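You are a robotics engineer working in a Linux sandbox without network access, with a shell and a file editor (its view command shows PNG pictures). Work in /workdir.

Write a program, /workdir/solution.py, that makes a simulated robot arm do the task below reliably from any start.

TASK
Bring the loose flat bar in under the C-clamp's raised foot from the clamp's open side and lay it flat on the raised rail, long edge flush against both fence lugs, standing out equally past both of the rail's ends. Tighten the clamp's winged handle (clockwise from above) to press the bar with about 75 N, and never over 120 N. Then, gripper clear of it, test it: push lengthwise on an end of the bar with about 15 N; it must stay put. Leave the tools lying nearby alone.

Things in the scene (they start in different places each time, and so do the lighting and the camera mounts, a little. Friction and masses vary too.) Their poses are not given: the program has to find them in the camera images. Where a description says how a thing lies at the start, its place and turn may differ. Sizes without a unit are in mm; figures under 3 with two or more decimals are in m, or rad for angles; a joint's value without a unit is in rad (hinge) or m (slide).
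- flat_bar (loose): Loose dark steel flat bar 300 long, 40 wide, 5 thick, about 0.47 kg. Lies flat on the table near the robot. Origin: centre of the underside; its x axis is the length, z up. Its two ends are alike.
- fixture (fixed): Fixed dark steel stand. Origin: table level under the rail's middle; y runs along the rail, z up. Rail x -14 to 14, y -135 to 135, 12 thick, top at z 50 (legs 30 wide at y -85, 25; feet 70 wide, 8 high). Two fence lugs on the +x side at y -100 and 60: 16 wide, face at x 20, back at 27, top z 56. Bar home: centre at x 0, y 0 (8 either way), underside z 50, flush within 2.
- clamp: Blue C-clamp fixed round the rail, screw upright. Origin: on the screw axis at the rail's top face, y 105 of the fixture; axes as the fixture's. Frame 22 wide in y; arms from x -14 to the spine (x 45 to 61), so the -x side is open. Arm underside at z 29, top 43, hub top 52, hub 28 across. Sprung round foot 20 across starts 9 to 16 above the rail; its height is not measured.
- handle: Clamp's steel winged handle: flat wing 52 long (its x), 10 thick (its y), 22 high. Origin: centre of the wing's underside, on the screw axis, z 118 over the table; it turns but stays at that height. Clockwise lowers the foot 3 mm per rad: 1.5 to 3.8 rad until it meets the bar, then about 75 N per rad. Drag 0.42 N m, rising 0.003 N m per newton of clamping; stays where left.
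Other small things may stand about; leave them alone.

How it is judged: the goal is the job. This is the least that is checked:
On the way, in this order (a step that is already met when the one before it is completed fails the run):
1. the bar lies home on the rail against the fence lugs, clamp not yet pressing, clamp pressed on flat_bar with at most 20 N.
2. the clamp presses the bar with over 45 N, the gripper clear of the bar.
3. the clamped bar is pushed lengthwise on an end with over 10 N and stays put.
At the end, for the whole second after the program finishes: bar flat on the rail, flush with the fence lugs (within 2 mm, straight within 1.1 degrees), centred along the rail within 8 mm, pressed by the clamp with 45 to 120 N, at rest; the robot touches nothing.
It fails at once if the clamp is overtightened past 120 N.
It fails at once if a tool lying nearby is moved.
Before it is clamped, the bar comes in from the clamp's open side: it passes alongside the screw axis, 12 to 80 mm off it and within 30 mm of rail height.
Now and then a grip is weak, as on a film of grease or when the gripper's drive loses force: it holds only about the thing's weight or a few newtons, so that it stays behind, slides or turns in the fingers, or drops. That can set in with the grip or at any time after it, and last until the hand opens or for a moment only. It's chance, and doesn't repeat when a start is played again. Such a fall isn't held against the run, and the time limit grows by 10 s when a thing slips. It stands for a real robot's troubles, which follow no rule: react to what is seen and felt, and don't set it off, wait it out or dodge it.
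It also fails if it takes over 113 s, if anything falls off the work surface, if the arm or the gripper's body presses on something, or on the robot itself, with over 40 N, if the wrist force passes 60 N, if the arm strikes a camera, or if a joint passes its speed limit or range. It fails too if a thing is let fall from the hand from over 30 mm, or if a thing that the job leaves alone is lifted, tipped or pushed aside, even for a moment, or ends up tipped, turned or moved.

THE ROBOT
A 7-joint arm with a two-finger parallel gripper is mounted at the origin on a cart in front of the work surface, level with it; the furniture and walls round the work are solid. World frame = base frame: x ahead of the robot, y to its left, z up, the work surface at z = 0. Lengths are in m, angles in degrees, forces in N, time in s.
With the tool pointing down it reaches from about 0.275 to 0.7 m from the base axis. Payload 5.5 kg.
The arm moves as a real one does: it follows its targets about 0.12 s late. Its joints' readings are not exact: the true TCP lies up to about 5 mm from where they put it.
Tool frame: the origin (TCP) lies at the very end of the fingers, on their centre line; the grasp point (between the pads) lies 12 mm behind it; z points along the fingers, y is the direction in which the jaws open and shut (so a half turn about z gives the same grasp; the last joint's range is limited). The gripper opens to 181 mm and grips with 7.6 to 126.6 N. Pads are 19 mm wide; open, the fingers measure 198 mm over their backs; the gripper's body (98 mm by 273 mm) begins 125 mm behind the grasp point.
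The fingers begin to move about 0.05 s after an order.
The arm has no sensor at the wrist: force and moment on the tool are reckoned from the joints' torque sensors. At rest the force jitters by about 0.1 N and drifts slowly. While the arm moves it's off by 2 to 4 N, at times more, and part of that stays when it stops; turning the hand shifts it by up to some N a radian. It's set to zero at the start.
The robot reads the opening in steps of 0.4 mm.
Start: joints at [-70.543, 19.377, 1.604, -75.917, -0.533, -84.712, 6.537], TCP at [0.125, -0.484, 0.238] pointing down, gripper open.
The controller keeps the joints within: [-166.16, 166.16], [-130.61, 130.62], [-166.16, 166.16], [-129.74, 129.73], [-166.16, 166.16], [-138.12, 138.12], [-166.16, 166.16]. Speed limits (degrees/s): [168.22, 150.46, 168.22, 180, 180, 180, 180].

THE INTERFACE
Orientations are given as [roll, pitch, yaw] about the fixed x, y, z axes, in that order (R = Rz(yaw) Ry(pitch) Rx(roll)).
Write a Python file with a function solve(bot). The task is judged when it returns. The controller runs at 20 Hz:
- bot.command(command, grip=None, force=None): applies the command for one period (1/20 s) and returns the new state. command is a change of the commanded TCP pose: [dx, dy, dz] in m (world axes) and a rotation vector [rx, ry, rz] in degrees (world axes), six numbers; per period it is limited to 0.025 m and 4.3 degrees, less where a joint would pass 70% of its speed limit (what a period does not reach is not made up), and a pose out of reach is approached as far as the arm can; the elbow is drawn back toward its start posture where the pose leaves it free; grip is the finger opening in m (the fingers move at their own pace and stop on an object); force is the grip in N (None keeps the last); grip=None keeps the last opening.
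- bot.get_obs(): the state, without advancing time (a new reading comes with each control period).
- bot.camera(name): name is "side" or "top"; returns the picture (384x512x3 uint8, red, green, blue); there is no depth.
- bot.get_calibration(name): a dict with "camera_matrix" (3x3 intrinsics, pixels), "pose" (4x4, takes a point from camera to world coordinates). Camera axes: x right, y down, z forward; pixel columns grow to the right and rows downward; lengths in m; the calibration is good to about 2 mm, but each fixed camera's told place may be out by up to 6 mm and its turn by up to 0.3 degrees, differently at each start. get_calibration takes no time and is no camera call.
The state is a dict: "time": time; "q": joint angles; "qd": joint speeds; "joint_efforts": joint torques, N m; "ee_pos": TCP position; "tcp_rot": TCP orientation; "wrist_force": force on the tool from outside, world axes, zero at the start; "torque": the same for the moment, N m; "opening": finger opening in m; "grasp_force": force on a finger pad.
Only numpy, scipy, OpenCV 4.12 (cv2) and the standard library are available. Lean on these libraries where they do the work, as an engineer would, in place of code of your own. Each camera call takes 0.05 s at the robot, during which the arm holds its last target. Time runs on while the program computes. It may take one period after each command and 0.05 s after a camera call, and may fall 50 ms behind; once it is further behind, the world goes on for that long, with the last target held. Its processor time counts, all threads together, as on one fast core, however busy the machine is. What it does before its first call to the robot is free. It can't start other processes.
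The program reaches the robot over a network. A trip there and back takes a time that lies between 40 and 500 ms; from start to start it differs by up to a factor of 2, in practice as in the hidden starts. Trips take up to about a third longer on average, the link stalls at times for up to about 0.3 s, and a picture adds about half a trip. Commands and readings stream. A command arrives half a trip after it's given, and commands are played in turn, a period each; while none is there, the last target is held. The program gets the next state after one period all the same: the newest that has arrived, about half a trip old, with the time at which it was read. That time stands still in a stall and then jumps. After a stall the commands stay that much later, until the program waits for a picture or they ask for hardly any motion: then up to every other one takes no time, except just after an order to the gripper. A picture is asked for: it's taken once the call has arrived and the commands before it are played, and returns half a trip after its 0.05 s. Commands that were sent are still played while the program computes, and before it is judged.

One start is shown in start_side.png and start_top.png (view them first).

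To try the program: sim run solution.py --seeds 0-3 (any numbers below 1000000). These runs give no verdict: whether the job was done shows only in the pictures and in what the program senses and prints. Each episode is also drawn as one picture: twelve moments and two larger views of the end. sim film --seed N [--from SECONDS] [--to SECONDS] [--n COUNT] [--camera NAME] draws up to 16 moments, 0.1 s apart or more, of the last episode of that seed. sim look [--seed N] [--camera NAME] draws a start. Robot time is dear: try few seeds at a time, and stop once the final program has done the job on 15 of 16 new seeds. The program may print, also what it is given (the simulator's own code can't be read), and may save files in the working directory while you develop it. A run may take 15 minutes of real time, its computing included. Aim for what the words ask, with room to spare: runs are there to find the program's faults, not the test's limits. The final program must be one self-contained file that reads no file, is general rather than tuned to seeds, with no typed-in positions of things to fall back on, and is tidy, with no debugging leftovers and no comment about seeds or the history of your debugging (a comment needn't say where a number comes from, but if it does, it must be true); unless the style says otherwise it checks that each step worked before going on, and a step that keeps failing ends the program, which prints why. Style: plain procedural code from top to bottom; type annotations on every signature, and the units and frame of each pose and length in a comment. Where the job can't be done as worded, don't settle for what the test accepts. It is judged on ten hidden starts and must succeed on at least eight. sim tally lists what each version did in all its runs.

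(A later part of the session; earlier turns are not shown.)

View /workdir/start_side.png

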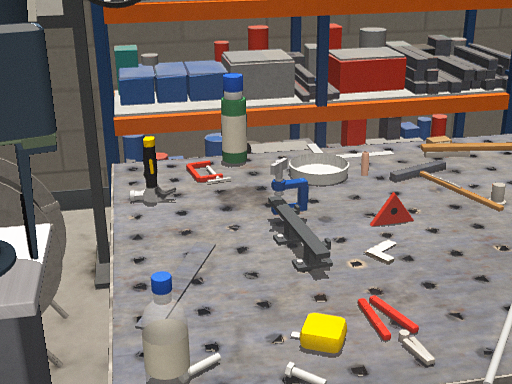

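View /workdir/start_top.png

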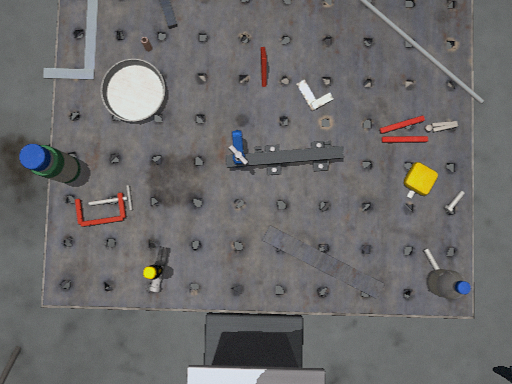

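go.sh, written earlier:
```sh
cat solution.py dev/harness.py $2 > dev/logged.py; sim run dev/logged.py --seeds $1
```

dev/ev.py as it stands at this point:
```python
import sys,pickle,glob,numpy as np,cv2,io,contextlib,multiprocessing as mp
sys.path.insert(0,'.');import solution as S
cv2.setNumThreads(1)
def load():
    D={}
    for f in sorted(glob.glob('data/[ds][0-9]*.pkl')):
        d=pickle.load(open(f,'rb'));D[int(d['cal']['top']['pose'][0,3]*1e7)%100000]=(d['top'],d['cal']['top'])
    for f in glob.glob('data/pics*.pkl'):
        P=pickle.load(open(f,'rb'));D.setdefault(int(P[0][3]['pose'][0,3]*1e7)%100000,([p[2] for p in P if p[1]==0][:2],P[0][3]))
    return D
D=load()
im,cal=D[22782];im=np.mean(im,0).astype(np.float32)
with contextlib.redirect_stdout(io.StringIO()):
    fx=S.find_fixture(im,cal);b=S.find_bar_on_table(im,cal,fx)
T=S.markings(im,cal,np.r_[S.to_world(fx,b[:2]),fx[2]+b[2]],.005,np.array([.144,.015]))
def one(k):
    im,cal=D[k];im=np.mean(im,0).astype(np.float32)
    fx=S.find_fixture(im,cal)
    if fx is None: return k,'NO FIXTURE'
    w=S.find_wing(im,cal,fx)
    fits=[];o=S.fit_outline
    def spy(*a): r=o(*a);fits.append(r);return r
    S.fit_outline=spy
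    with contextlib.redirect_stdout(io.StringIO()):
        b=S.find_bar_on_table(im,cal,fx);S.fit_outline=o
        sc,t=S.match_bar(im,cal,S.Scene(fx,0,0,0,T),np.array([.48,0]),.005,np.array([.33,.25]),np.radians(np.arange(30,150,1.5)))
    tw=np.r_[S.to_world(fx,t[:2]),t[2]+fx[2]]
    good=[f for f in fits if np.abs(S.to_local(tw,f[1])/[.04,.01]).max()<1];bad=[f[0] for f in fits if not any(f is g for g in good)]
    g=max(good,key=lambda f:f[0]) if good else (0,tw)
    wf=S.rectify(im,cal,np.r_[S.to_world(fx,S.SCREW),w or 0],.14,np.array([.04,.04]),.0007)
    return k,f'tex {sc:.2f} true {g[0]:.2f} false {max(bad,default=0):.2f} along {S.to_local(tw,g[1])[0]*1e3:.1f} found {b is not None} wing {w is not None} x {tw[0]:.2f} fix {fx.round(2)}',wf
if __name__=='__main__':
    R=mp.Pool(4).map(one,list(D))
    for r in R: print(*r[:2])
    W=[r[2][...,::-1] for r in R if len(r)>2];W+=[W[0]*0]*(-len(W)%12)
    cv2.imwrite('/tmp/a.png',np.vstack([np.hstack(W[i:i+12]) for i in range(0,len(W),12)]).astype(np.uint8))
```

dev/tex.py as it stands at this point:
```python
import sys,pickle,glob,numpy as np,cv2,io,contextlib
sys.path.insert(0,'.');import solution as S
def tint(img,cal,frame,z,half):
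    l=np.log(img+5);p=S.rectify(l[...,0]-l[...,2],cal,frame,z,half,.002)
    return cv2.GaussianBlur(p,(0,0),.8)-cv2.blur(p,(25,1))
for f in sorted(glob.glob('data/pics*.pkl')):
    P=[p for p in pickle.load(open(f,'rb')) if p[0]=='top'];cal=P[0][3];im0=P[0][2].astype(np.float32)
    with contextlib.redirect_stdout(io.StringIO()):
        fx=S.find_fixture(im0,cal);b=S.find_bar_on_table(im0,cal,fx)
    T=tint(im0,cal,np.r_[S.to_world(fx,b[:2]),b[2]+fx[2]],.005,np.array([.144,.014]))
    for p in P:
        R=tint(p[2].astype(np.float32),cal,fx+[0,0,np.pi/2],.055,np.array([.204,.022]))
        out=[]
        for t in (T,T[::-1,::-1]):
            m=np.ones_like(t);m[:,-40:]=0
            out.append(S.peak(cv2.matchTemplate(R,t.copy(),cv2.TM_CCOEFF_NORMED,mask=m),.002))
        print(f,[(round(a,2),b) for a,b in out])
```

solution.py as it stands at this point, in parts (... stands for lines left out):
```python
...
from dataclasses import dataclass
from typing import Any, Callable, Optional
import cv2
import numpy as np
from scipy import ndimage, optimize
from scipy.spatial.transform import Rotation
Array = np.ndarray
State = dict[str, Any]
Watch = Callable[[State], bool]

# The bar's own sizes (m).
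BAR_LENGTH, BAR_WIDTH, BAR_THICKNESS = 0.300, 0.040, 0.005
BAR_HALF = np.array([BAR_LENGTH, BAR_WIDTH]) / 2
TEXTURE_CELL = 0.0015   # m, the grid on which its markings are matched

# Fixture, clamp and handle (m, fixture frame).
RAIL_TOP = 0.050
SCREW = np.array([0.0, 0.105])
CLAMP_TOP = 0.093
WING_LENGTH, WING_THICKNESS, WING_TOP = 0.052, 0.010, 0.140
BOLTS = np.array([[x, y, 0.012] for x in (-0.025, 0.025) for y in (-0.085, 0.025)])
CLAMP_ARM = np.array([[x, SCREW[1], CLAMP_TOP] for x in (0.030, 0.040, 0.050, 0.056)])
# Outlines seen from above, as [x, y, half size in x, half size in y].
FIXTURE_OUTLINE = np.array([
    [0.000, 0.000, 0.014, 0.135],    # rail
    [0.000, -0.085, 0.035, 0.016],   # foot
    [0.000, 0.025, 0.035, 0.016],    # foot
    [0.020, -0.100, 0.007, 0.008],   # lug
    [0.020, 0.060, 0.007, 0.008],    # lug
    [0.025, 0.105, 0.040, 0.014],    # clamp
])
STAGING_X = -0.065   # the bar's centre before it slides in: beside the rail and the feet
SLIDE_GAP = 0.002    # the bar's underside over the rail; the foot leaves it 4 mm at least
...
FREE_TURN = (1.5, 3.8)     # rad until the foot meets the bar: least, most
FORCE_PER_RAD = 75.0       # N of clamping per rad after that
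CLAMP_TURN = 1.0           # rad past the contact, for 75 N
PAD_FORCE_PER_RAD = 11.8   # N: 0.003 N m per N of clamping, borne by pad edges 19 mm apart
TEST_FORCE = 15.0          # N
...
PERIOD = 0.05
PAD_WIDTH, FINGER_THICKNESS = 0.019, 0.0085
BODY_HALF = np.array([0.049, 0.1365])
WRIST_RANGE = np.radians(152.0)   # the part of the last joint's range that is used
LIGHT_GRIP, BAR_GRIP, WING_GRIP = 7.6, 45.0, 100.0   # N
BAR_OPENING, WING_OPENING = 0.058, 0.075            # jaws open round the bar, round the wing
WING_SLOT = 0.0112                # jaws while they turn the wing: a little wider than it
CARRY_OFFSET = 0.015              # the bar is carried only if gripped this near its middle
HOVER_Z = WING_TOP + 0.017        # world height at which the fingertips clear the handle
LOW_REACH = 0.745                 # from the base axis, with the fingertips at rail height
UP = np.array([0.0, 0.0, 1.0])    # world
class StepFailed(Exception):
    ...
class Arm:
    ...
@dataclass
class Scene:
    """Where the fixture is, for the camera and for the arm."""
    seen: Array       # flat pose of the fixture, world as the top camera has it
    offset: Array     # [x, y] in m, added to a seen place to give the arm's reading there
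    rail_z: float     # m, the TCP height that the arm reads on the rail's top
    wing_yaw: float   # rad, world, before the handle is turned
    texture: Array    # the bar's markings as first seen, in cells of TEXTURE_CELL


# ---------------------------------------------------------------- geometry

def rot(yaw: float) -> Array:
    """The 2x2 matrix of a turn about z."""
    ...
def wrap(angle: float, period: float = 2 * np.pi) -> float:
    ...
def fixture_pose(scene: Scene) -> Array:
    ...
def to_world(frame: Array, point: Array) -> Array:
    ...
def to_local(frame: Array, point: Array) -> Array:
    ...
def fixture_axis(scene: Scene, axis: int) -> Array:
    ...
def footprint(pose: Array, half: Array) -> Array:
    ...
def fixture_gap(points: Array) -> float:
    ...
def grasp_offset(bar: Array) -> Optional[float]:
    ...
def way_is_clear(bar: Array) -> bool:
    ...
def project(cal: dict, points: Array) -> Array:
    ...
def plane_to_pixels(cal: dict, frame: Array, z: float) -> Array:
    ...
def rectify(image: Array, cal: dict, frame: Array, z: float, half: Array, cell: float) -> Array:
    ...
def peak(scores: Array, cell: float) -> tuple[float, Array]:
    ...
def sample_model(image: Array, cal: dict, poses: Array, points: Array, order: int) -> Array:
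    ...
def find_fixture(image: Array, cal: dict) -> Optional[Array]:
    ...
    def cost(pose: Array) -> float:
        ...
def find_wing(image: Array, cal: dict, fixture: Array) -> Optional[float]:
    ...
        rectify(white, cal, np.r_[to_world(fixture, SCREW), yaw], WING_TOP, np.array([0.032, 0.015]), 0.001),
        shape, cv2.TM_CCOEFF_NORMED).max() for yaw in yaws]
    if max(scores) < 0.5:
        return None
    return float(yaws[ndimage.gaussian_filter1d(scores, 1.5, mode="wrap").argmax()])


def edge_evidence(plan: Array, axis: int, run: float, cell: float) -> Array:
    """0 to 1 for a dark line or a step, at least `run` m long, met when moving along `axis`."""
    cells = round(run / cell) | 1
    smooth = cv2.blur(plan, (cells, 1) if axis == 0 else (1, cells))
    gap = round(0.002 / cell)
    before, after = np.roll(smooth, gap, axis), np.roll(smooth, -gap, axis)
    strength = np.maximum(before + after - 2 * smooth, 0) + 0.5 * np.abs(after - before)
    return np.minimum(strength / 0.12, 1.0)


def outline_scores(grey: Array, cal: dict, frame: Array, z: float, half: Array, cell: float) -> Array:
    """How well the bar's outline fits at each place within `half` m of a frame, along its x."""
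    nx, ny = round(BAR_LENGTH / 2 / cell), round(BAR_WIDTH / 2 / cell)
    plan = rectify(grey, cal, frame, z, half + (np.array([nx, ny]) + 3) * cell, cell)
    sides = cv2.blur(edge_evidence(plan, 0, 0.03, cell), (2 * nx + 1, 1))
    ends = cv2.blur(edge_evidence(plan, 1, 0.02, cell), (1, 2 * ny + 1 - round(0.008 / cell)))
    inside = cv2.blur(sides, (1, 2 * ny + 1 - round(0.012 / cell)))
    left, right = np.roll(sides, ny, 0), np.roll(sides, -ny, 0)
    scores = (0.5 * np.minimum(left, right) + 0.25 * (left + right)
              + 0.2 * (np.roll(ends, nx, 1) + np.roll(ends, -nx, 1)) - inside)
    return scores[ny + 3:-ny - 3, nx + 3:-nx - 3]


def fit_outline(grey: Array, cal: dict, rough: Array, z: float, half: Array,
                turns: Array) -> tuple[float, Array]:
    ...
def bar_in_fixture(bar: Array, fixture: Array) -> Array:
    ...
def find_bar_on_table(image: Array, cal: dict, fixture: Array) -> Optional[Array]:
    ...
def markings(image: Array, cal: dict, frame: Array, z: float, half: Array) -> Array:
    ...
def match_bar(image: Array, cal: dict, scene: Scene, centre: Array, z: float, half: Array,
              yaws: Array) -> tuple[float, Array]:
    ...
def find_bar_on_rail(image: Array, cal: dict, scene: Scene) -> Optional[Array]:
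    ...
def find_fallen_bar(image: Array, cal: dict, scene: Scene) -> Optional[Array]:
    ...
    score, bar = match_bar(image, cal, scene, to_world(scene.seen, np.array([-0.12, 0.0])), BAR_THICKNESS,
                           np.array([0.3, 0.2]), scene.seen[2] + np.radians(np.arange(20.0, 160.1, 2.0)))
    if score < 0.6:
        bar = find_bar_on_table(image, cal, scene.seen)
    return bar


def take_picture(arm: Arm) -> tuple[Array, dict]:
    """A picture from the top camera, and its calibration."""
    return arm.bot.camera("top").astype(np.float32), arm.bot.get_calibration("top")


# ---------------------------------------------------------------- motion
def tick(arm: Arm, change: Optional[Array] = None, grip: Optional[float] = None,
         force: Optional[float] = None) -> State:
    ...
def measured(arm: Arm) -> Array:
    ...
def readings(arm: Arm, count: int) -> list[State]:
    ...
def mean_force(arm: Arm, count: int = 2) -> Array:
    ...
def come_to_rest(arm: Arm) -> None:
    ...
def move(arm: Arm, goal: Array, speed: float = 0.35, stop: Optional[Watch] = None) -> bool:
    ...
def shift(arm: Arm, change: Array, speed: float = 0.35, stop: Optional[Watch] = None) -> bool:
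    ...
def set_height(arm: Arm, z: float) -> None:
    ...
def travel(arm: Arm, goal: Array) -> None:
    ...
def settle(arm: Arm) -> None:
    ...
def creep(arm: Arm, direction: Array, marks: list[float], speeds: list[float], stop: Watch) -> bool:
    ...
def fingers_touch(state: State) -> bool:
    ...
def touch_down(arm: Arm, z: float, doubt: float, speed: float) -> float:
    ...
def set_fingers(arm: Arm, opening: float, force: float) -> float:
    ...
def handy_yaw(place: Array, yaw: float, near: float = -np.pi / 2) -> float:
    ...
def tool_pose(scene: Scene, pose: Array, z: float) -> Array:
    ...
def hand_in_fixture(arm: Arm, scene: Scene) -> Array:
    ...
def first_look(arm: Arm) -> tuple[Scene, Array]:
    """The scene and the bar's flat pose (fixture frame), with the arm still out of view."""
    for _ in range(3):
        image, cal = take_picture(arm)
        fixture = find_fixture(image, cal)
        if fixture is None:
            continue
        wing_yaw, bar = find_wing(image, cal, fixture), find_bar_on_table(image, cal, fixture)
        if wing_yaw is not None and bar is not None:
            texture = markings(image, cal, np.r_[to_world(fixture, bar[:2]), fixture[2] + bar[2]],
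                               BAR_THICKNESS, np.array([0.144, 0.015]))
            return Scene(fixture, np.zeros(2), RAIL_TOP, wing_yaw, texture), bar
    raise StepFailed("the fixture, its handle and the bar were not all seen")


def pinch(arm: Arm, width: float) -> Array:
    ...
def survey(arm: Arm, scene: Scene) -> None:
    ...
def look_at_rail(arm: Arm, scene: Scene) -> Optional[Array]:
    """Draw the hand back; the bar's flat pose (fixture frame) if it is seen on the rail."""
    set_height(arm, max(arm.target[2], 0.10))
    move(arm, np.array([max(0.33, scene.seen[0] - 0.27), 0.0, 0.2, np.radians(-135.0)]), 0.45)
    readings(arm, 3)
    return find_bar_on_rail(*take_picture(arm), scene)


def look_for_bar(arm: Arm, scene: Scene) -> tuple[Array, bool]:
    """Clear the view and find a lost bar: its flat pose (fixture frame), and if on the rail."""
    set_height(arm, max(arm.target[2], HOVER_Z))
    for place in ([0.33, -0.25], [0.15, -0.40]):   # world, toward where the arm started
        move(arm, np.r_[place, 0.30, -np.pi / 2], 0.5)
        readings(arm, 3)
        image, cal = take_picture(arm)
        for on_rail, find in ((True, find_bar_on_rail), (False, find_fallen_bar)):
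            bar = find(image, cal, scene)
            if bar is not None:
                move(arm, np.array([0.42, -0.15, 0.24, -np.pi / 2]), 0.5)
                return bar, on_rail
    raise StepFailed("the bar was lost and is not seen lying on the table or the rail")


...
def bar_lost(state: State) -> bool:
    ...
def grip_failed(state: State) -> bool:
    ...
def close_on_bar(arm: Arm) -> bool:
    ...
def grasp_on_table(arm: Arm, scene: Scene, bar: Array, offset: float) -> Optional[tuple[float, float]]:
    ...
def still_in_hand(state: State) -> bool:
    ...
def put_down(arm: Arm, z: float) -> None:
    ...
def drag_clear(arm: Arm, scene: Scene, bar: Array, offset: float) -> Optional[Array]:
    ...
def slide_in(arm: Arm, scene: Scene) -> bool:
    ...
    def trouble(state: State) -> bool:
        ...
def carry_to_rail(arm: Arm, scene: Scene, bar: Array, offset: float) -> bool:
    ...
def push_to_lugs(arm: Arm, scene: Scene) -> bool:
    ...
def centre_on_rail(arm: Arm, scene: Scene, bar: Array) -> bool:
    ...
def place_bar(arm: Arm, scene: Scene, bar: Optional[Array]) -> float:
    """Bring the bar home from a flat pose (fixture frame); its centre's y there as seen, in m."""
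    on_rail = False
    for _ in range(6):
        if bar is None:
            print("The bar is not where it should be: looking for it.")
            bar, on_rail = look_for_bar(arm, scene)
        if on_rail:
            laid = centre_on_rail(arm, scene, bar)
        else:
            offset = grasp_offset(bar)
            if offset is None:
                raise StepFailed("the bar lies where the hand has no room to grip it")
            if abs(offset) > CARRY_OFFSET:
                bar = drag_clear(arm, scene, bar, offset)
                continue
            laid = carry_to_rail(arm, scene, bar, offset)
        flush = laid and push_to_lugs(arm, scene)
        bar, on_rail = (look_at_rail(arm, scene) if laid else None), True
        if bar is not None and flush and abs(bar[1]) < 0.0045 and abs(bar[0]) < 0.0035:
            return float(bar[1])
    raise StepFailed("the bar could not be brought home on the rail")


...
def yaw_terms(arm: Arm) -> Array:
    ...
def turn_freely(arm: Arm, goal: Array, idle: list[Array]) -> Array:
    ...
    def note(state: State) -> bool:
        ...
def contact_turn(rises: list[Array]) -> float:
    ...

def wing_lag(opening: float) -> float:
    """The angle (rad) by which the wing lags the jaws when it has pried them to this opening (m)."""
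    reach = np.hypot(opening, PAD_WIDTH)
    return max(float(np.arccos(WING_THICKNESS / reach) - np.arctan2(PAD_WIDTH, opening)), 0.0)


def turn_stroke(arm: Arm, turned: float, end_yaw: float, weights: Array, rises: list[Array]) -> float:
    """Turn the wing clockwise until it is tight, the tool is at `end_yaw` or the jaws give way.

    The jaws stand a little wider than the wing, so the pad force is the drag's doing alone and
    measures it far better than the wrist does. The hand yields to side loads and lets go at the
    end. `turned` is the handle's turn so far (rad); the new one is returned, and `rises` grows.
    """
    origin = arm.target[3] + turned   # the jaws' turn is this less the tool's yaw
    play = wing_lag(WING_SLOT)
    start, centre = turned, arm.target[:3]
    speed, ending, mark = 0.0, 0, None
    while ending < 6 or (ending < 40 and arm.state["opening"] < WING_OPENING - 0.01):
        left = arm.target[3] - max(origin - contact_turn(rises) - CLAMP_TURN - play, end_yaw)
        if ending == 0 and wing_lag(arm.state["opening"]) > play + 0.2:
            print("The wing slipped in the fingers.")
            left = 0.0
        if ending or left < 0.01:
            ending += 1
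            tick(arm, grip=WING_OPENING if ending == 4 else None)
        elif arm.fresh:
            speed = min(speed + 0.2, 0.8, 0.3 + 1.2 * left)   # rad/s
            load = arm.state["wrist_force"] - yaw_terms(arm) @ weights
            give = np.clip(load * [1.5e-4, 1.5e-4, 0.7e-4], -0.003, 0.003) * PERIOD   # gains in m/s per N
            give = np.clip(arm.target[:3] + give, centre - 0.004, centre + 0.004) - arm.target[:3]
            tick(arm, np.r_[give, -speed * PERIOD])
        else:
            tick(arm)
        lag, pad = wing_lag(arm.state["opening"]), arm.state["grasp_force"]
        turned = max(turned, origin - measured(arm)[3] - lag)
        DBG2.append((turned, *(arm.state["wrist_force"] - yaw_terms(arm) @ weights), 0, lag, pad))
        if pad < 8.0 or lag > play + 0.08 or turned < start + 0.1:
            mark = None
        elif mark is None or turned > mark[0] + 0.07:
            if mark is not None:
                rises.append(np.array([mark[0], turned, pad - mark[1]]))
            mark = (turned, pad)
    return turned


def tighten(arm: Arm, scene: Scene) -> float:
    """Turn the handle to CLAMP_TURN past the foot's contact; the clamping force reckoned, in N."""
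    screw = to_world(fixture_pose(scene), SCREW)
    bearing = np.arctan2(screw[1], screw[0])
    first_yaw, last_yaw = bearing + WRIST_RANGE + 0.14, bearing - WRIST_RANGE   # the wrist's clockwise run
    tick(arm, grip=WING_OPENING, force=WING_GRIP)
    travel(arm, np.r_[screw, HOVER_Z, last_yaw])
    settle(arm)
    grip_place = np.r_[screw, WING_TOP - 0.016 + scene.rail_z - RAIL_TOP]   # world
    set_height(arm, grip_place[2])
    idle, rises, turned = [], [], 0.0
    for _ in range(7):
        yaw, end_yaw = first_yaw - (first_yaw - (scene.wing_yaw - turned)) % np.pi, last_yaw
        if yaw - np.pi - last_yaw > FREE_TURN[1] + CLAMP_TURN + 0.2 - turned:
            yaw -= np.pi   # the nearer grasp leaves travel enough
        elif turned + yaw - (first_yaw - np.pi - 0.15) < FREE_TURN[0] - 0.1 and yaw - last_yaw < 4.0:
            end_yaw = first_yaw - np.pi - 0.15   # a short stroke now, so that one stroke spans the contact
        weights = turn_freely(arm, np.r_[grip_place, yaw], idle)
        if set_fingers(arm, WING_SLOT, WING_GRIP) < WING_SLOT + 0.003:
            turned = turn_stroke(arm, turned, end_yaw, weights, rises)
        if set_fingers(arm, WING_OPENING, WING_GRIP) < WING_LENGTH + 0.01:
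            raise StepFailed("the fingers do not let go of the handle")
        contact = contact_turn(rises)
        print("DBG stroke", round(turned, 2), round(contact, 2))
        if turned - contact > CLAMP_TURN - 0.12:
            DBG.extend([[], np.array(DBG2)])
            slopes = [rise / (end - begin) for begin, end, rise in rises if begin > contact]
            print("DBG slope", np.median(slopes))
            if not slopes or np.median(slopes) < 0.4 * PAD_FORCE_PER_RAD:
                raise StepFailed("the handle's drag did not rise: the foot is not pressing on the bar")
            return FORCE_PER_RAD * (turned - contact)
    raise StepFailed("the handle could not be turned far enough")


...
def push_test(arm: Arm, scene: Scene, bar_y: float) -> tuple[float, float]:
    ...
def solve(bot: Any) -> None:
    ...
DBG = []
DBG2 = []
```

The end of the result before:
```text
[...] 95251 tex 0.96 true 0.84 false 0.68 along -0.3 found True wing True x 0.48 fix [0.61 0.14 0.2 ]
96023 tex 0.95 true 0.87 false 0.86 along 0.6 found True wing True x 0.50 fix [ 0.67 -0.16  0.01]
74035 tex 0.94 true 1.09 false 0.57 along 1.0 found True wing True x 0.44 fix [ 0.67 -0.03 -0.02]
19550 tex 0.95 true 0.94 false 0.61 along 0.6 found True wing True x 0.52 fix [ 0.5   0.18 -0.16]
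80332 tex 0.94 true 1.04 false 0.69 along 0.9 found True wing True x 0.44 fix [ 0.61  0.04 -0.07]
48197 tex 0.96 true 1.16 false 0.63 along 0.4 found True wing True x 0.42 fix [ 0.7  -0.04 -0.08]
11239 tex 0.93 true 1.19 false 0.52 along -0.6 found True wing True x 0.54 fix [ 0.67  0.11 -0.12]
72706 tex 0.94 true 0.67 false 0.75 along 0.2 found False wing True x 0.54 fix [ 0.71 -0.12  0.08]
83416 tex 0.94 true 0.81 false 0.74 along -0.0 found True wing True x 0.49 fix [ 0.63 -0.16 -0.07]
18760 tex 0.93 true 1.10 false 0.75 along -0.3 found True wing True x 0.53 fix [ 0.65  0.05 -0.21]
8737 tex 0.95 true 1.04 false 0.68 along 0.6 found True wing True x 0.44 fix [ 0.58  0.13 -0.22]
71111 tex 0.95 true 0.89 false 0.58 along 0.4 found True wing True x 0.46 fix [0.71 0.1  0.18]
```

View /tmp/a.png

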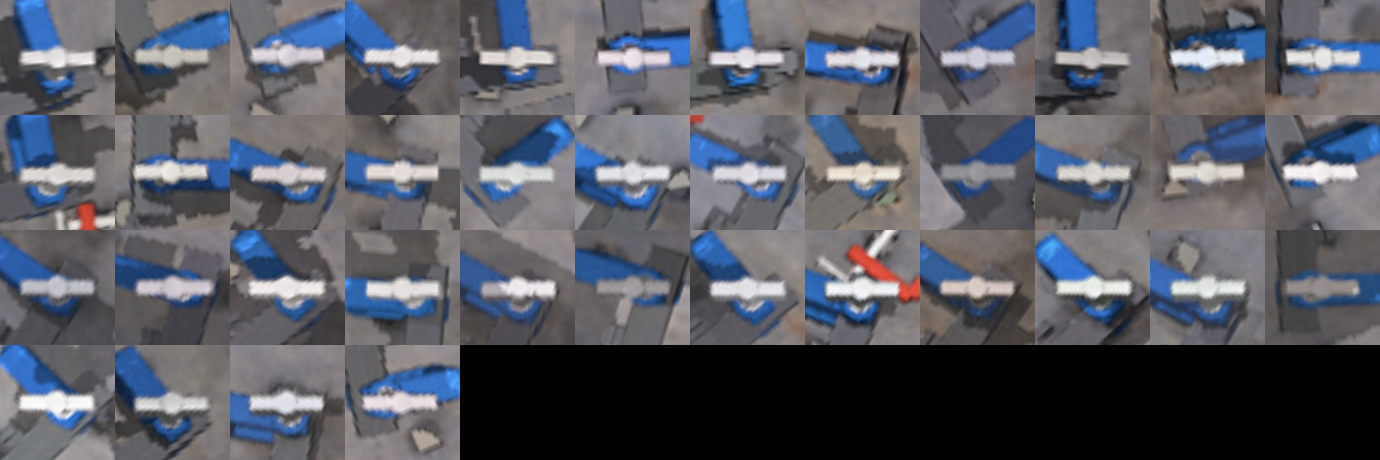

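```bash
cd /workdir; cat > dev/teach.py <<'E'
import sys;sys.path.insert(0,'dev');from ev import *
def f(k):
    im,cal=D[k];im=np.mean(im,0).astype(np.float32);fx=S.find_fixture(im,cal)
    with contextlib.redirect_stdout(io.StringIO()):
        sc,t=S.match_bar(im,cal,S.Scene(fx,0,0,0,T),np.array([.48,0]),.005,np.array([.33,.25]),np.radians(np.arange(30,150,1.5)))
    s,p=S.fit_outline(np.log(im.mean(2)+5),cal,np.r_[S.to_world(fx,t[:2]),t[2]+fx[2]],.005,np.array([.004,.002]),np.radians(np.arange(-.6,.7,.1)))
    m=S.markings(im,cal,p,.005,np.array([.144,.015]))
    flip=(m*T).sum()<(m[::-1,::-1]*T).sum()
    if flip: m=m[::-1,::-1]
    return s,m,flip
R=mp.Pool(4).map(f,list(D));print(sum(r[2] for r in R),'flipped')
A=np.mean([m for s,m,_ in R if s>.9],0).astype(np.float32)
x=np.arange(-36,37)*.004/.0015+96;y=np.arange(-3.5,4)*.004/.0015+10
B=cv2.remap(A,*[g.astype(np.float32) for g in np.meshgrid(x,y)],cv2.INTER_LINEAR)
lo,hi=np.percentile(B,.5),np.percentile(B,99.7);Q=np.clip(np.round((B-lo)/(hi-lo)*9),0,9).astype(int)
open('/tmp/tex.txt','w').write(''.join('    "'+''.join(map(str,r))+'",\n' for r in Q))
E
python3 dev/teach.py; cat /tmp/tex.txt; python3 - <<'E'
s=open('solution.py').read()
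def cut(a,b,new):
    global s
    i=s.index(a);j=s.index(b,i);s=s[:i]+new+s[j:]
def rep(a,b,n=1):
    global s
    assert s.count(a)==n,(a,s.count(a));s=s.replace(a,b)
cut("TEXTURE_CELL = ","\n# Fixture, clamp",'''# The bar has nearly the table's colour, so it is known by the scale and rust on its top face:
# their hue from bluish (0) to reddish (9), averaged over top-camera pictures of it.
MARKINGS_CELL = 0.004
MARKINGS = np.array([[int(digit) for digit in row] for row in (
'''+open('/tmp/tex.txt').read()+''')], dtype=np.float32)
''')
cut("    texture: Array ","\n\n# ------","")
cut("def outline_scores(","def take_picture(",'''def fit_edges(image: Array, cal: dict, rough: Array, z: float) -> Array:
    """Refine the bar's flat pose (world, as seen) sideways and in yaw on its two long edges."""
    grey = np.log(image.mean(axis=2) + 5)
    width = round(BAR_WIDTH / 0.001)
    best, pose = -np.inf, rough
    for turn in np.radians(np.arange(-1.5, 1.6, 0.15)):
        frame = rough + [0.0, 0.0, turn]
        plan = cv2.blur(rectify(grey, cal, frame, z, BAR_HALF + [-0.004, 0.005], 0.001), (31, 1))
        before, middle, after = plan[:-4], plan[2:-2], plan[4:]
        strength = np.maximum(before + after - 2 * middle, 0) + 0.5 * np.abs(after - before)   # dark line or step
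        edge = np.minimum(strength, 0.12).mean(axis=1, keepdims=True)
        score, place = peak(edge[:-width] + edge[width:], 0.001)
        if score > best:
            best, pose = score, np.r_[to_world(frame, place), frame[2]]
    return pose


def match_markings(image: Array, cal: dict, centre: Array, z: float, half: Array, yaws: Array,
                   cell: float) -> tuple[float, Array]:
    """Score (1 at best) and flat pose (world, as seen) of the best match to the bar's markings.

    It is sought either way round at world height z and the world `yaws`, within `half` m along
    and across the bar of `centre` (world, as seen), on a grid of `cell` m.
    """
    hue = np.log((image[..., 0] + 5) / (image[..., 2] + 5))
    plain = cv2.erode((np.abs(hue - np.median(hue)) < 0.5).astype(np.float32), np.ones((3, 3)))
    pattern = cv2.resize(MARKINGS, None, fx=MARKINGS_CELL / cell, fy=MARKINGS_CELL / cell)
    run = (round(0.05 / cell) | 1, 1)
    best, pose = -np.inf, np.zeros(3)
    for yaw in yaws:
        frame = np.r_[centre, yaw]
        plan, weight = (rectify(layer, cal, frame, z, BAR_HALF + half, cell) for layer in (hue, plain))
        # Only the quick changes along the bar count, and no strongly coloured things.
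        plan = (plan - cv2.blur(plan * weight, run) / (cv2.blur(weight, run) + 1e-3)) * weight
        plan = cv2.GaussianBlur(plan, (0, 0), 0.0015 / cell)
        for way_round in (pattern, cv2.flip(pattern, -1)):
            score, place = peak(cv2.matchTemplate(plan, way_round, cv2.TM_CCOEFF_NORMED), cell)
            if score > best:
                best, pose = score, np.r_[to_world(frame, place), yaw]
    return best, pose


def find_bar(image: Array, cal: dict, fixture: Array, on_rail: bool) -> Optional[Array]:
    """The bar's flat pose (fixture frame, yaw near a quarter turn) on the rail or on the table.

    `fixture` is that one's flat pose (world, as seen).
    """
    if on_rail:
        z, centre, half = RAIL_TOP + BAR_THICKNESS, fixture[:2], np.array([0.1, 0.03])
        yaws = fixture[2] + np.radians(np.arange(78.0, 102.1, 2.0))
    else:   # all of the table that the arm reaches
        z, centre, half = BAR_THICKNESS, np.array([0.49, 0.0]), np.array([0.3, 0.3])
        yaws = np.radians(np.arange(0.0, 180.0, 2.0))
    _, rough = match_markings(image, cal, centre, z, half, yaws, MARKINGS_CELL / 2)
    score, pose = match_markings(image, cal, rough[:2], z, np.array([0.003, 0.003]),
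                                 rough[2] + np.radians(np.arange(-2.0, 2.1, 0.5)), MARKINGS_CELL / 4)
    rough = pose
    pose = fit_edges(image, cal, pose, z)
    bar = np.r_[to_local(fixture, pose), np.pi / 2 + wrap(pose[2] - fixture[2] - np.pi / 2, np.pi)]
    print("DBG match", on_rail, round(score, 2), bar.round(4), to_local(rough, pose).round(4), round(np.degrees(pose[2] - rough[2]), 2))
    return bar if score > 0.65 and (abs(bar[0]) < 0.018 or not on_rail) else None


''')
cut("def edge_evidence(","def fit_edges(","")
cut("        wing_yaw, bar = find_wing(","    raise StepFailed(\"the fixture, its",'''        wing_yaw, bar = find_wing(image, cal, fixture), find_bar(image, cal, fixture, on_rail=False)
        if wing_yaw is not None and bar is not None:
            return Scene(fixture, np.zeros(2), RAIL_TOP, wing_yaw), bar
''')
rep("find_bar_on_rail(*take_picture(arm), scene)","find_bar(*take_picture(arm), scene.seen, on_rail=True)")
rep('''        for on_rail, find in ((True, find_bar_on_rail), (False, find_fallen_bar)):
            bar = find(image, cal, scene)
''','''        for on_rail in (True, False):
            bar = find_bar(image, cal, scene.seen, on_rail)
''')
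open('solution.py','w').write(s)
E
cat > dev/ev2.py <<'E'
import sys,pickle,glob,time,numpy as np,cv2,io,contextlib,multiprocessing as mp
sys.path.insert(0,'.');import solution as S
cv2.setNumThreads(1);np.set_printoptions(suppress=True)
J={}
for f in sorted(glob.glob('data/[ds][0-9]*.pkl')):
    d=pickle.load(open(f,'rb'));J[int(d['cal']['top']['pose'][0,3]*1e7)%100000]=([d['top'][0]],d['cal']['top'])
for f in glob.glob('data/pics*.pkl'):
    P=[p for p in pickle.load(open(f,'rb')) if p[0]=='top'];J[int(P[0][3]['pose'][0,3]*1e7)%100000]=([P[0][2]]+([P[-1][2]] if P[-1][1] else []),P[0][3])
def one(k):
    ims,cal=J[k];ims=[i.astype(np.float32) for i in ims];fx=S.find_fixture(ims[0],cal);o=io.StringIO()
    with contextlib.redirect_stdout(o):
        t=time.process_time();S.find_bar(ims[0],cal,fx,False);t=time.process_time()-t;S.find_bar(ims[0],cal,fx,True)
        if len(ims)>1: S.find_bar(ims[1],cal,fx,True);S.find_bar(ims[1],cal,fx,False)
    L=o.getvalue().replace('DBG match ','').split('\n')
    return f'{k} {t:.1f}s {L[0]} | bare {L[1][5:9]} | '+(L[2]+' | '+L[3][:11] if len(ims)>1 else '')
for r in mp.Pool(4).map(one,list(J)): print(r)
E
python3 dev/ev2.py
```

```text
0 flipped
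    "3444443311233133389521012677510132322344544423322333541244444444210233455",
    "3344543322233122587422112469710132232444544422222344541244444444210233555",
    "2345543322222122885332123359710232223444544422222355542244445444210123555",
    "3444433332221122864332234349621233222345543422122355442244455444211123555",
    "5543332343332212554443235435542123233445543311113455442344455434211124555",
    "6433332343442212454543233346543112234445544311113555432344454444211114655",
    "6422242343453221344653233334664211134345544310113555322344444762100125655",
    "5422343343553211344653123223675421024335654311114555321344554542111125645",
9798 0.7s False 0.95 [-0.2106  0.0772  2.0934] [0. 0.] -0.15 | bare 0.4  | True 0.89 [ 0.0005 -0.0016  1.5621] [-0.0001 -0.002 ] -1.5 | False 0.79 
7560 0.6s False 0.96 [-0.2438  0.073   1.9207] [0. 0.] 0.15 | bare 0.47 | True 0.89 [-0.0005 -0.0016  1.5621] [-0.    -0.001] -1.5 | False 0.79 
99770 0.5s False 0.95 [-0.1908 -0.1649  1.8931] [0. 0.] 0.0 | bare 0.52 | True 0.89 [-0.0005 -0.0025  1.5638] [0. 0.] -0.9 | False 0.78 
82832 0.7s False 0.95 [-0.1143 -0.0417  1.5752] [-0.    -0.001] -0.6 | bare 0.48 | True 0.83 [ 0.0005 -0.0005  1.5708] [-0.0001 -0.002 ] -1.5 | False 0.76 
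70279 0.6s False 0.95 [-0.0304  0.2424  1.4594] [0. 0.] -0.6 | bare 0.39 | True 0.88 [-0.0005 -0.0015  1.5725] [-0.    -0.001] -0.9 | False 0.78 
22782 0.5s False 0.95 [-0.0906 -0.0072  1.5302] [0. 0.] -0.3 | bare 0.42 | True 0.85 [0.0005 0.0015 1.5699] [-0.    -0.001] -1.05 | False 0.66 
29461 0.8s False 0.95 [-0.1554  0.0427  1.7117] [0. 0.] 0.15 | bare 0.46 | True 0.87 [-0.0005 -0.0005  1.5752] [-0.    -0.001] -0.75 | False 0.79 
73652 0.7s False 0.95 [-0.124  -0.1311  1.3597] [0. 0.] -0.3 | bare 0.5  | True 0.9 [-0.0005 -0.0025  1.5664] [0. 0.] -0.75 | False 0.81 
51453 0.6s False 0.95 [-0.1139 -0.0281  1.6248] [0. 0.] -0.3 | bare 0.39 | True 0.89 [-0.0005  0.0005  1.5717] [0. 0.] -0.45 | False 0.76 
20760 0.8s False 0.95 [-0.168  -0.107   1.2765] [0. 0.] -0.45 | bare 0.49 | True 0.87 [-0.0005 -0.0015  1.5673] [-0.    -0.001] -1.2 | False 0.75 
62369 0.6s False 0.95 [-0.2141 -0.1642  0.8168] [0. 0.] 0.0 | bare 0.47 | True 0.84 [-0.0005  0.0005  1.5682] [0. 0.] -0.15 | False 0.83 
49666 0.6s False 0.95 [-0.1186  0.0492  1.3634] [0. 0.] -0.45 | bare 0.4  | True 0.89 [ 0.0005 -0.0005  1.5638] [-0.    -0.001] -0.9 | False 0.75 
12979 0.5s False 0.94 [-0.1649 -0.1901  1.5011] [0. 0.] -0.15 | bare 0.46 | 
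16880 0.5s False 0.95 [-0.2194  0.3458  1.4722] [0. 0.] 0.0 | bare 0.5  | 
19324 0.5s False 0.95 [-0.1726  0.1079  1.6958] [0. 0.] -0.15 | bare 0.41 | 
2730 0.5s False 0.95 [-0.1046 -0.1745  1.5172] [-0.    -0.003] -0.3 | bare 0.47 | 
27440 0.5s False 0.95 [-0.2335  0.164   1.8678] [0. 0.] -0.3 | bare 0.46 | 
31089 0.5s False 0.95 [-0.1467 -0.1397  1.6417] [0. 0.] 0.15 | bare 0.49 | 
40735 0.6s False 0.95 [-0.1515 -0.0084  2.0007] [0.    0.001] -0.15 | bare 0.45 | 
42385 0.6s False 0.95 [-0.135   0.0343  1.2418] [0. 0.] -0.3 | bare 0.51 | 
49752 0.5s False 0.94 [-0.133   0.2247  1.2484] [0. 0.] -0.15 | bare 0.41 | 
52256 0.6s False 0.95 [-0.1754 -0.0288  1.3927] [0. 0.] -0.15 | bare 0.38 | 
6712 0.5s False 0.95 [-0.0373 -0.2191  2.0673] [0. 0.] -0.45 | bare 0.47 | 
71270 0.5s False 0.95 [-0.2441  0.0781  1.4814] [0. 0.] -0.15 | bare 0.52 | 
78778 0.5s False 0.95 [-0.1046 -0.0245  1.4993] [0. 0.] -0.3 | bare 0.48 | 
81776 0.5s False 0.94 [-0.1945  0.0004  1.5758] [0. 0.] 0.0 | bare 0.43 | 
93045 0.5s False 0.95 [-0.175   0.1986  2.2794] [0. 0.] 0.15 | bare 0.39 | 
93464 0.5s False 0.94 [-0.1635  0.0268  1.9298] [-0.    -0.001] -0.3 | bare 0.42 | 
95251 0.5s False 0.96 [-0.1615 -0.1551  1.363 ] [-0.    -0.001] -0.45 | bare 0.46 | 
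96023 0.5s False 0.95 [-0.1746  0.2324  2.1308] [0. 0.] -0.45 | bare 0.37 | 
74035 0.5s False 0.94 [-0.2222 -0.1523  0.8578] [0. 0.] 0.0 | bare 0.54 | True 0.87 [-0.0005 -0.0005  1.5699] [-0.    -0.001] -1.05 | False 0.79 
19550 0.6s False 0.95 [ 0.0648 -0.253   1.2571] [0. 0.] -0.3 | bare 0.47 | True 0.78 [-0.0005  0.0005  1.5708] [-0.    -0.001] -1.5 | False 0.77 
80332 0.6s False 0.95 [-0.1653 -0.0812  2.0162] [-0.    -0.001] -0.3 | bare 0.4  | True 0.81 [-0.0004 -0.0025  1.5882] [-0.0001 -0.002 ] -1.5 | False 0.79 
48197 0.6s False 0.95 [-0.261  -0.1812  1.5735] [0. 0.] -0.15 | bare 0.43 | True 0.88 [-0.0004 -0.0026  1.5699] [-0.    -0.002] -1.05 | False 0.79 
11239 0.6s False 0.94 [-0.125  -0.0181  1.5467] [0. 0.] -0.3 | bare 0.45 | True 0.82 [-0.0005 -0.0005  1.5734] [-0.    -0.001] -1.35 | False 0.76 
72706 0.6s False 0.94 [-0.1653  0.0281  2.1126] [0.    0.001] -0.15 | bare 0.41 | 
83416 0.5s False 0.95 [-0.1551  0.1709  1.3715] [0. 0.] 0.0 | bare 0.45 | True 0.88 [0.0005 0.0015 1.5691] [-0.    -0.001] -0.6 | False 0.74 
18760 0.5s False 0.95 [-0.0832 -0.1716  1.9349] [0. 0.] -0.15 | bare 0.39 | True 0.86 [-0.0005 -0.0015  1.5673] [-0.    -0.001] -1.2 | False 0.79 
8737 0.5s False 0.96 [-0.1207 -0.1189  2.1613] [0. 0.] -0.3 | bare 0.51 | True 0.86 [-0.0005 -0.0005  1.5621] [0. 0.] 0.0 | False 0.76 
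71111 0.5s False 0.96 [-0.2647 -0.0554  1.6095] [0. 0.] -0.3 | bare 0.39 | True 0.89 [-0.0015  0.0005  1.5664] [0. 0.] -0.75 | False 0.75
```

```bash
cd /workdir; python3 - <<'E'
s=open('solution.py').read()
def rep(a,b,n=1):
    global s
    assert s.count(a)==n,(a,s.count(a));s=s.replace(a,b)
rep("np.arange(-1.5, 1.6, 0.15)","np.arange(-2.4, 2.5, 0.15)")
rep("BAR_HALF + [-0.004, 0.005]","BAR_HALF + [-0.004, 0.006]")
rep("        if bar is not None and flush and abs(bar[1]) < 0.0045 and abs(bar[0]) < 0.0035:","        if flush and bar is not None and np.all(np.abs(bar - [0.0, 0.0, np.pi / 2]) < [0.0035, 0.0045, 0.035]):")
open('solution.py','w').write(s)
E
cat > dev/injB.py <<'E'
_fl=first_look
def first_look(arm):
    sc,b=_fl(arm);b[:2]+=0.011*np.array([np.cos(b[2]),np.sin(b[2])]);return sc,b
_I={'n':0,'st':0}
def inject(s,names,grip,force):
    if 'turn_stroke' in names:
        _I['n']+=1
        if _I['n'] in(45,82): print('INJ weak');return grip,7.6
    return grip,force
E
cat > dev/injA.py <<'E'
_I={'n':0};_sv=survey
def survey(arm,scene): _I['scene']=scene;_sv(arm,scene)
def inject(s,names,grip,force):
    if 'slide_in' in names or 0<_I['n']<6:
        if _I['n'] or to_local(fixture_pose(_I['scene']),s.arm.target)[0]>XDROP:
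            _I['n']+=1
            if _I['n']==1: print('INJ drop');return .043,force
            if _I['n']==6: return 0.0,force
    return grip,force
E
sh dev/go.sh 7 dev/injB.py; (cat dev/injA.py; echo XDROP=-0.028) > /tmp/i.py; sh dev/go.sh 7 /tmp/i.py
```

```text
seed 7: ran (88.36 s, 0.74 s of it while the program computed)
  peaks (forces smoothed over 0.04 s; joint_speed as a share of its limit): {'wrist_N': 21.93, 'joint_speed': 0.42}
  printed:
    key 20760
    DBG match False 0.95 [-0.168  -0.107   1.2765] [0. 0.] -0.45
    DBG [ 0.6434904   0.05599538 -0.13240825] [-0.0009987   0.00395185] 0.04913334569931159
    DBG grasp 0.0 -0.0006936719327627072 2.6287248115618167e-05
    DBG lugs True -2.644750261486528e-05
    DBG match True 0.83 [-5.0000e-04 -1.2500e-02  1.5673e+00] [-0.    -0.001] -1.2
    DBG lugs True -5.251282884175673e-07
    DBG match True 0.86 [-5.0000e-04 -2.5000e-03  1.5673e+00] [-0.    -0.001] -1.2
    The bar is against the lugs, -2.5 mm from the rail's middle.
    INJ weak
    The wing slipped in the fingers.
    DBG stroke 1.75 2.69
    INJ weak
    The wing slipped in the fingers.
    DBG stroke 2.13 1.71
    DBG stroke 2.68 1.71
    DBG slope 9.633699680714086
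    The clamp presses with about 73 N.
    DBG end -0.0024930883769044843
    The bar stayed put under 14.6 N (the fingers gave 0.2 mm).
seed 7 drawn, picture: /workdir/pics/film_61_7.png
1 run
seed 7: ran (79.28 s, 1.44 s of it while the program computed)
  peaks (forces smoothed over 0.04 s; joint_speed as a share of its limit): {'wrist_N': 19.59, 'joint_speed': 0.42}
  printed:
    key 20760
    DBG match False 0.95 [-0.168  -0.107   1.2765] [0. 0.] -0.45
    DBG [ 0.6434904   0.05599538 -0.13240825] [-0.00106783  0.00394682] 0.049148828539210314
    DBG grasp 0.0 -0.0006949022078893991 3.796172041291984e-05
    INJ drop
    The bar is not where it should be: looking for it.
    DBG match True 0.38 [-0.0556  0.0881  1.7759] [-0.0002  0.004 ] 2.25
    DBG match False 0.95 [-0.0627 -0.0029  1.5575] [0. 0.] 0.15
    DBG grasp -0.003999999999999976 -0.0007693163531603594 1.7996064760302313e-05
    DBG lugs True 4.365777802972388e-05
    DBG match True 0.87 [-5.0000e-04  5.0000e-04  1.5673e+00] [-0.    -0.001] -1.2
    The bar is against the lugs, +0.5 mm from the rail's middle.
    DBG stroke 2.39 1.42
    DBG slope 11.33939574007018
    The clamp presses with about 73 N.
    DBG end 0.0009802279631446753
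    The bar stayed put under 16.0 N (the fingers gave 0.3 mm).
seed 7 drawn, picture: /workdir/pics/film_62_7.png
1 run
```

```bash
cd /workdir; sed -i '/^_fl=/,/^    sc,b/d' dev/injB.py; sh dev/go.sh 7 dev/injB.py | grep -i 'stroke\|slip\|ran'; python3 - <<'E'
import pickle,numpy as np
np.set_printoptions(precision=2,suppress=True,linewidth=220,threshold=9999)
D=pickle.load(open('/workdir/data/dbg20760.pkl','rb'))[1]
print(D[38:,[0,5,6]].T)
L=pickle.load(open('/workdir/data/log20760.pkl','rb'))
on=False
for g,T,o in L:
    if g=='tighten' and (o['grasp_force']>0 ): print(f"({o['time']:.1f} {np.radians(o['tcp_rot'][2]):.2f} {o['opening']*1e3:.1f} {o['grasp_force']:.1f})",end=' ')
E
```

```text
seed 7: ran (78.88 s, 0.83 s of it while the program computed)
    The wing slipped in the fingers.
    DBG stroke 1.85 2.67
    The wing slipped in the fingers.
    DBG stroke 2.17 2.67
    DBG stroke 2.91 1.94
[[ 1.04  1.08  1.12  1.15  1.2   1.24  1.28  1.32  1.36  1.4   1.43  1.47  1.52  1.52  1.53  1.54  1.55  1.55  1.55  1.55  1.56  1.6   1.65  1.69  1.73  1.76  1.8   1.83  1.84  1.85  1.85  1.85  1.85  1.85  1.85  1.85
   1.85  1.85  1.85  1.85  1.85  1.85  1.85  1.85  1.85  1.85  1.85  1.85  1.85  1.87  1.89  1.89  1.89  1.9   1.91  1.91  1.92  1.92  1.93  1.94  1.99  2.03  2.07  2.11  2.14  2.16  2.17  2.17  2.17  2.17  2.17  2.17
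   2.17  2.17  2.17  2.17  2.17  2.17  2.17  2.17  2.17  2.17  2.17  2.17  2.17  2.19  2.2   2.2   2.2   2.2   2.39  2.43  2.46  2.51  2.55  2.58  2.6   2.61  2.62  2.64  2.67  2.69  2.73  2.75  2.78  2.8   2.82  2.84
   2.86  2.88  2.89  2.9   2.91  2.91  2.91  2.91  2.91  2.91  2.91  2.91]
 [ 0.07  0.07  0.07  0.07  0.07  0.07  0.07  0.07  0.07  0.07  0.07  0.07  0.07  0.11  0.14  0.17  0.21  0.24  0.28  0.31  0.34  0.34  0.34  0.34  0.34  0.34  0.34  0.34  0.36  0.36  0.45  0.68  0.86  1.    1.1   1.15
   0.07  0.07  0.07  0.07  0.07  0.07  0.07  0.07  0.07  0.07  0.07  0.07  0.07  0.09  0.11  0.16  0.19  0.22  0.24  0.3   0.33  0.37  0.4   0.41  0.41  0.41  0.41  0.41  0.41  0.41  0.41  0.5   0.68  0.86  1.    1.11
   1.17  0.09  0.07  0.07  0.07  0.07  0.07  0.07  0.07  0.07  0.07  0.07  0.09  0.09  0.09  0.09  0.09  0.09  0.09  0.09  0.09  0.09  0.09  0.09  0.09  0.09  0.09  0.09  0.09  0.09  0.09  0.09  0.09  0.09  0.09  0.09
   0.09  0.09  0.09  0.09  0.09  0.14  0.41  0.69  0.89  1.02  1.12  1.17]
 [15.76 15.77 15.77 15.77 15.77 15.77 15.77 15.77 15.77 15.77 15.77 15.77 15.77  8.63  9.18  9.93 10.62 11.27 12.36 13.09 13.94 13.87 14.57 14.08 15.01 14.8  15.47 15.   15.67 15.58  0.    0.    0.    0.    0.    0.
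   0.86  0.77  0.92  1.03  1.08  1.15  1.2   1.22  1.07  0.9   1.07 10.54 22.67 18.37  7.83  9.83 10.14 10.39 11.65 13.05 14.2  15.75 17.16 17.37 17.53 17.2  18.16 18.42 17.69 18.37 18.71  0.    0.    0.    0.    0.
   0.    2.59  3.31  2.95  2.05  1.54  0.34  0.    0.    2.54  3.02 13.49 28.42 24.89 27.13 27.13 27.13 27.13 28.55 28.87 29.37 29.88 30.29 29.84 30.43 30.64 31.47 31.58 31.56 31.87 32.34 32.67 32.82 33.   33.19 33.41
  33.61 33.76 33.76 33.93 33.98  4.73  0.    0.    0.    0.    0.    0.  ]]
(47.0 1.47 11.4 0.3) (47.1 1.44 11.4 2.2) (47.1 1.41 11.4 16.7) (47.1 1.38 11.4 14.1) (47.2 1.34 11.4 15.0) (47.2 1.31 11.4 15.5) (47.3 1.26 11.4 15.3) (47.4 1.22 11.4 15.1) (47.4 1.19 11.4 15.3) (47.5 1.15 11.4 15.3) (47.5 1.11 11.4 15.2) (47.5 1.07 11.4 16.3) (47.6 1.02 11.4 15.9) (47.6 0.99 11.4 15.7) (47.7 0.94 11.4 15.8) (47.8 0.91 11.4 15.8) (47.8 0.86 11.4 15.8) (47.9 0.82 11.4 15.8) (47.9 0.78 11.4 15.8) (48.0 0.74 11.4 15.8) (48.0 0.71 11.4 15.8) (48.1 0.66 11.4 15.8) (48.1 0.63 11.4 15.8) (48.1 0.59 11.4 15.8) (48.2 0.54 11.4 15.8) (48.3 0.50 11.4 15.8) (48.3 0.46 11.4 15.8) (48.4 0.42 11.4 15.8) (48.4 0.38 11.4 15.8) (48.5 0.34 11.4 15.8) (48.5 0.30 11.4 15.8) (48.5 0.27 11.4 15.8) (48.6 0.22 11.4 15.8) (48.7 0.18 11.4 15.8) (48.7 0.14 11.4 15.8) (48.8 0.10 11.4 15.8) (48.8 0.06 11.4 15.8) (48.9 0.02 11.4 15.8) (48.9 -0.01 11.4 15.8) (49.0 -0.05 11.4 15.8) (49.0 -0.10 11.4 15.8) (49.0 -0.13 12.1 8.6) (49.1 -0.17 12.8 9.2) (49.2 -0.22 13.5 9.9) (49.2 -0.26 14.2 10.6) (49.2 -0.29 14.9 11.3) (49.3 -0.34 16.0 12.4) (49.3 -0.37 16.7 13.1) (49.4 -0.41 17.4 13.9) (49.4 -0.45 17.4 13.9) (49.5 -0.50 17.4 14.6) (49.6 -0.54 17.4 14.1) (49.6 -0.58 17.4 15.0) (49.6 -0.61 17.4 14.8) (49.7 -0.65 17.4 15.5) (49.7 -0.68 17.4 15.0) (49.8 -0.70 17.8 15.7) (49.9 -0.72 17.8 15.6) (55.9 2.78 11.7 0.3) (56.0 2.78 11.4 0.9) (56.0 2.78 11.4 0.8) (56.1 2.78 11.4 0.9) (56.1 2.78 11.4 1.0) (56.2 2.78 11.4 1.1) (56.2 2.78 11.4 1.1) (56.3 2.78 11.4 1.2) (56.3 2.78 11.4 1.2) (56.4 2.78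 11.4 1.1) (56.4 2.78 11.4 0.9) (56.5 2.76 11.4 1.1) (56.5 2.73 11.4 10.5) (56.5 2.71 11.4 22.7) (56.6 2.68 11.7 18.4) (56.6 2.63 12.1 7.8) (56.7 2.59 13.1 9.8) (56.8 2.55 13.8 10.1) (56.8 2.51 14.6 10.4) (56.8 2.48 14.9 11.7) (56.9 2.43 16.3 13.1) (57.0 2.39 17.0 14.2) (57.0 2.35 18.1 15.8) (57.1 2.31 18.8 17.2) (57.1 2.28 19.2 17.4) (57.2 2.23 19.2 17.5) (57.2 2.20 19.2 17.2) (57.2 2.16 19.2 18.2) (57.3 2.11 19.2 18.4) (57.4 2.08 19.2 17.7) (57.4 2.06 19.2 18.4) (57.5 2.05 19.2 18.7) (59.8 2.46 13.1 2.7) (59.9 2.46 11.7 2.6) (59.9 2.46 11.4 3.3) (60.0 2.47 11.4 2.9) (60.0 2.46 11.4 2.1) (60.1 2.46 11.4 1.5) (60.2 2.46 11.4 0.3) (60.2 2.46 11.4 0.0) (60.2 2.46 11.4 0.0) (60.3 2.46 11.4 2.5) (60.4 2.44 11.4 3.0) (60.4 2.42 11.4 13.5) (60.5 2.38 11.7 28.4) (60.5 2.35 11.7 24.9) (60.5 2.34 11.7 27.1) (60.5 2.34 11.7 27.1) (60.5 2.34 11.7 27.1) (60.5 2.34 11.7 27.1) (60.8 2.15 11.7 28.6) (60.8 2.11 11.7 28.9) (60.9 2.08 11.7 29.4) (60.9 2.04 11.7 29.9) (61.0 2.00 11.7 30.3) (61.0 1.97 11.7 29.8) (61.0 1.95 11.7 30.4) (61.1 1.94 11.7 30.6) (61.2 1.93 11.7 31.5) (61.2 1.90 11.7 31.6) (61.2 1.88 11.7 31.6) (61.3 1.85 11.7 31.9) (61.4 1.82 11.7 32.3) (61.4 1.79 11.7 32.7) (61.5 1.77 11.7 32.8) (61.5 1.75 11.7 33.0) (61.5 1.73 11.7 33.2) (61.6 1.71 11.7 33.4) (61.7 1.69 11.7 33.6) (61.7 1.67 11.7 33.8) (61.8 1.65 11.7 33.8) (61.8 1.64 11.7 33.9) (61.9 1.64 11.7 34.0) (61.9 1.64 12.8 4.7)
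```

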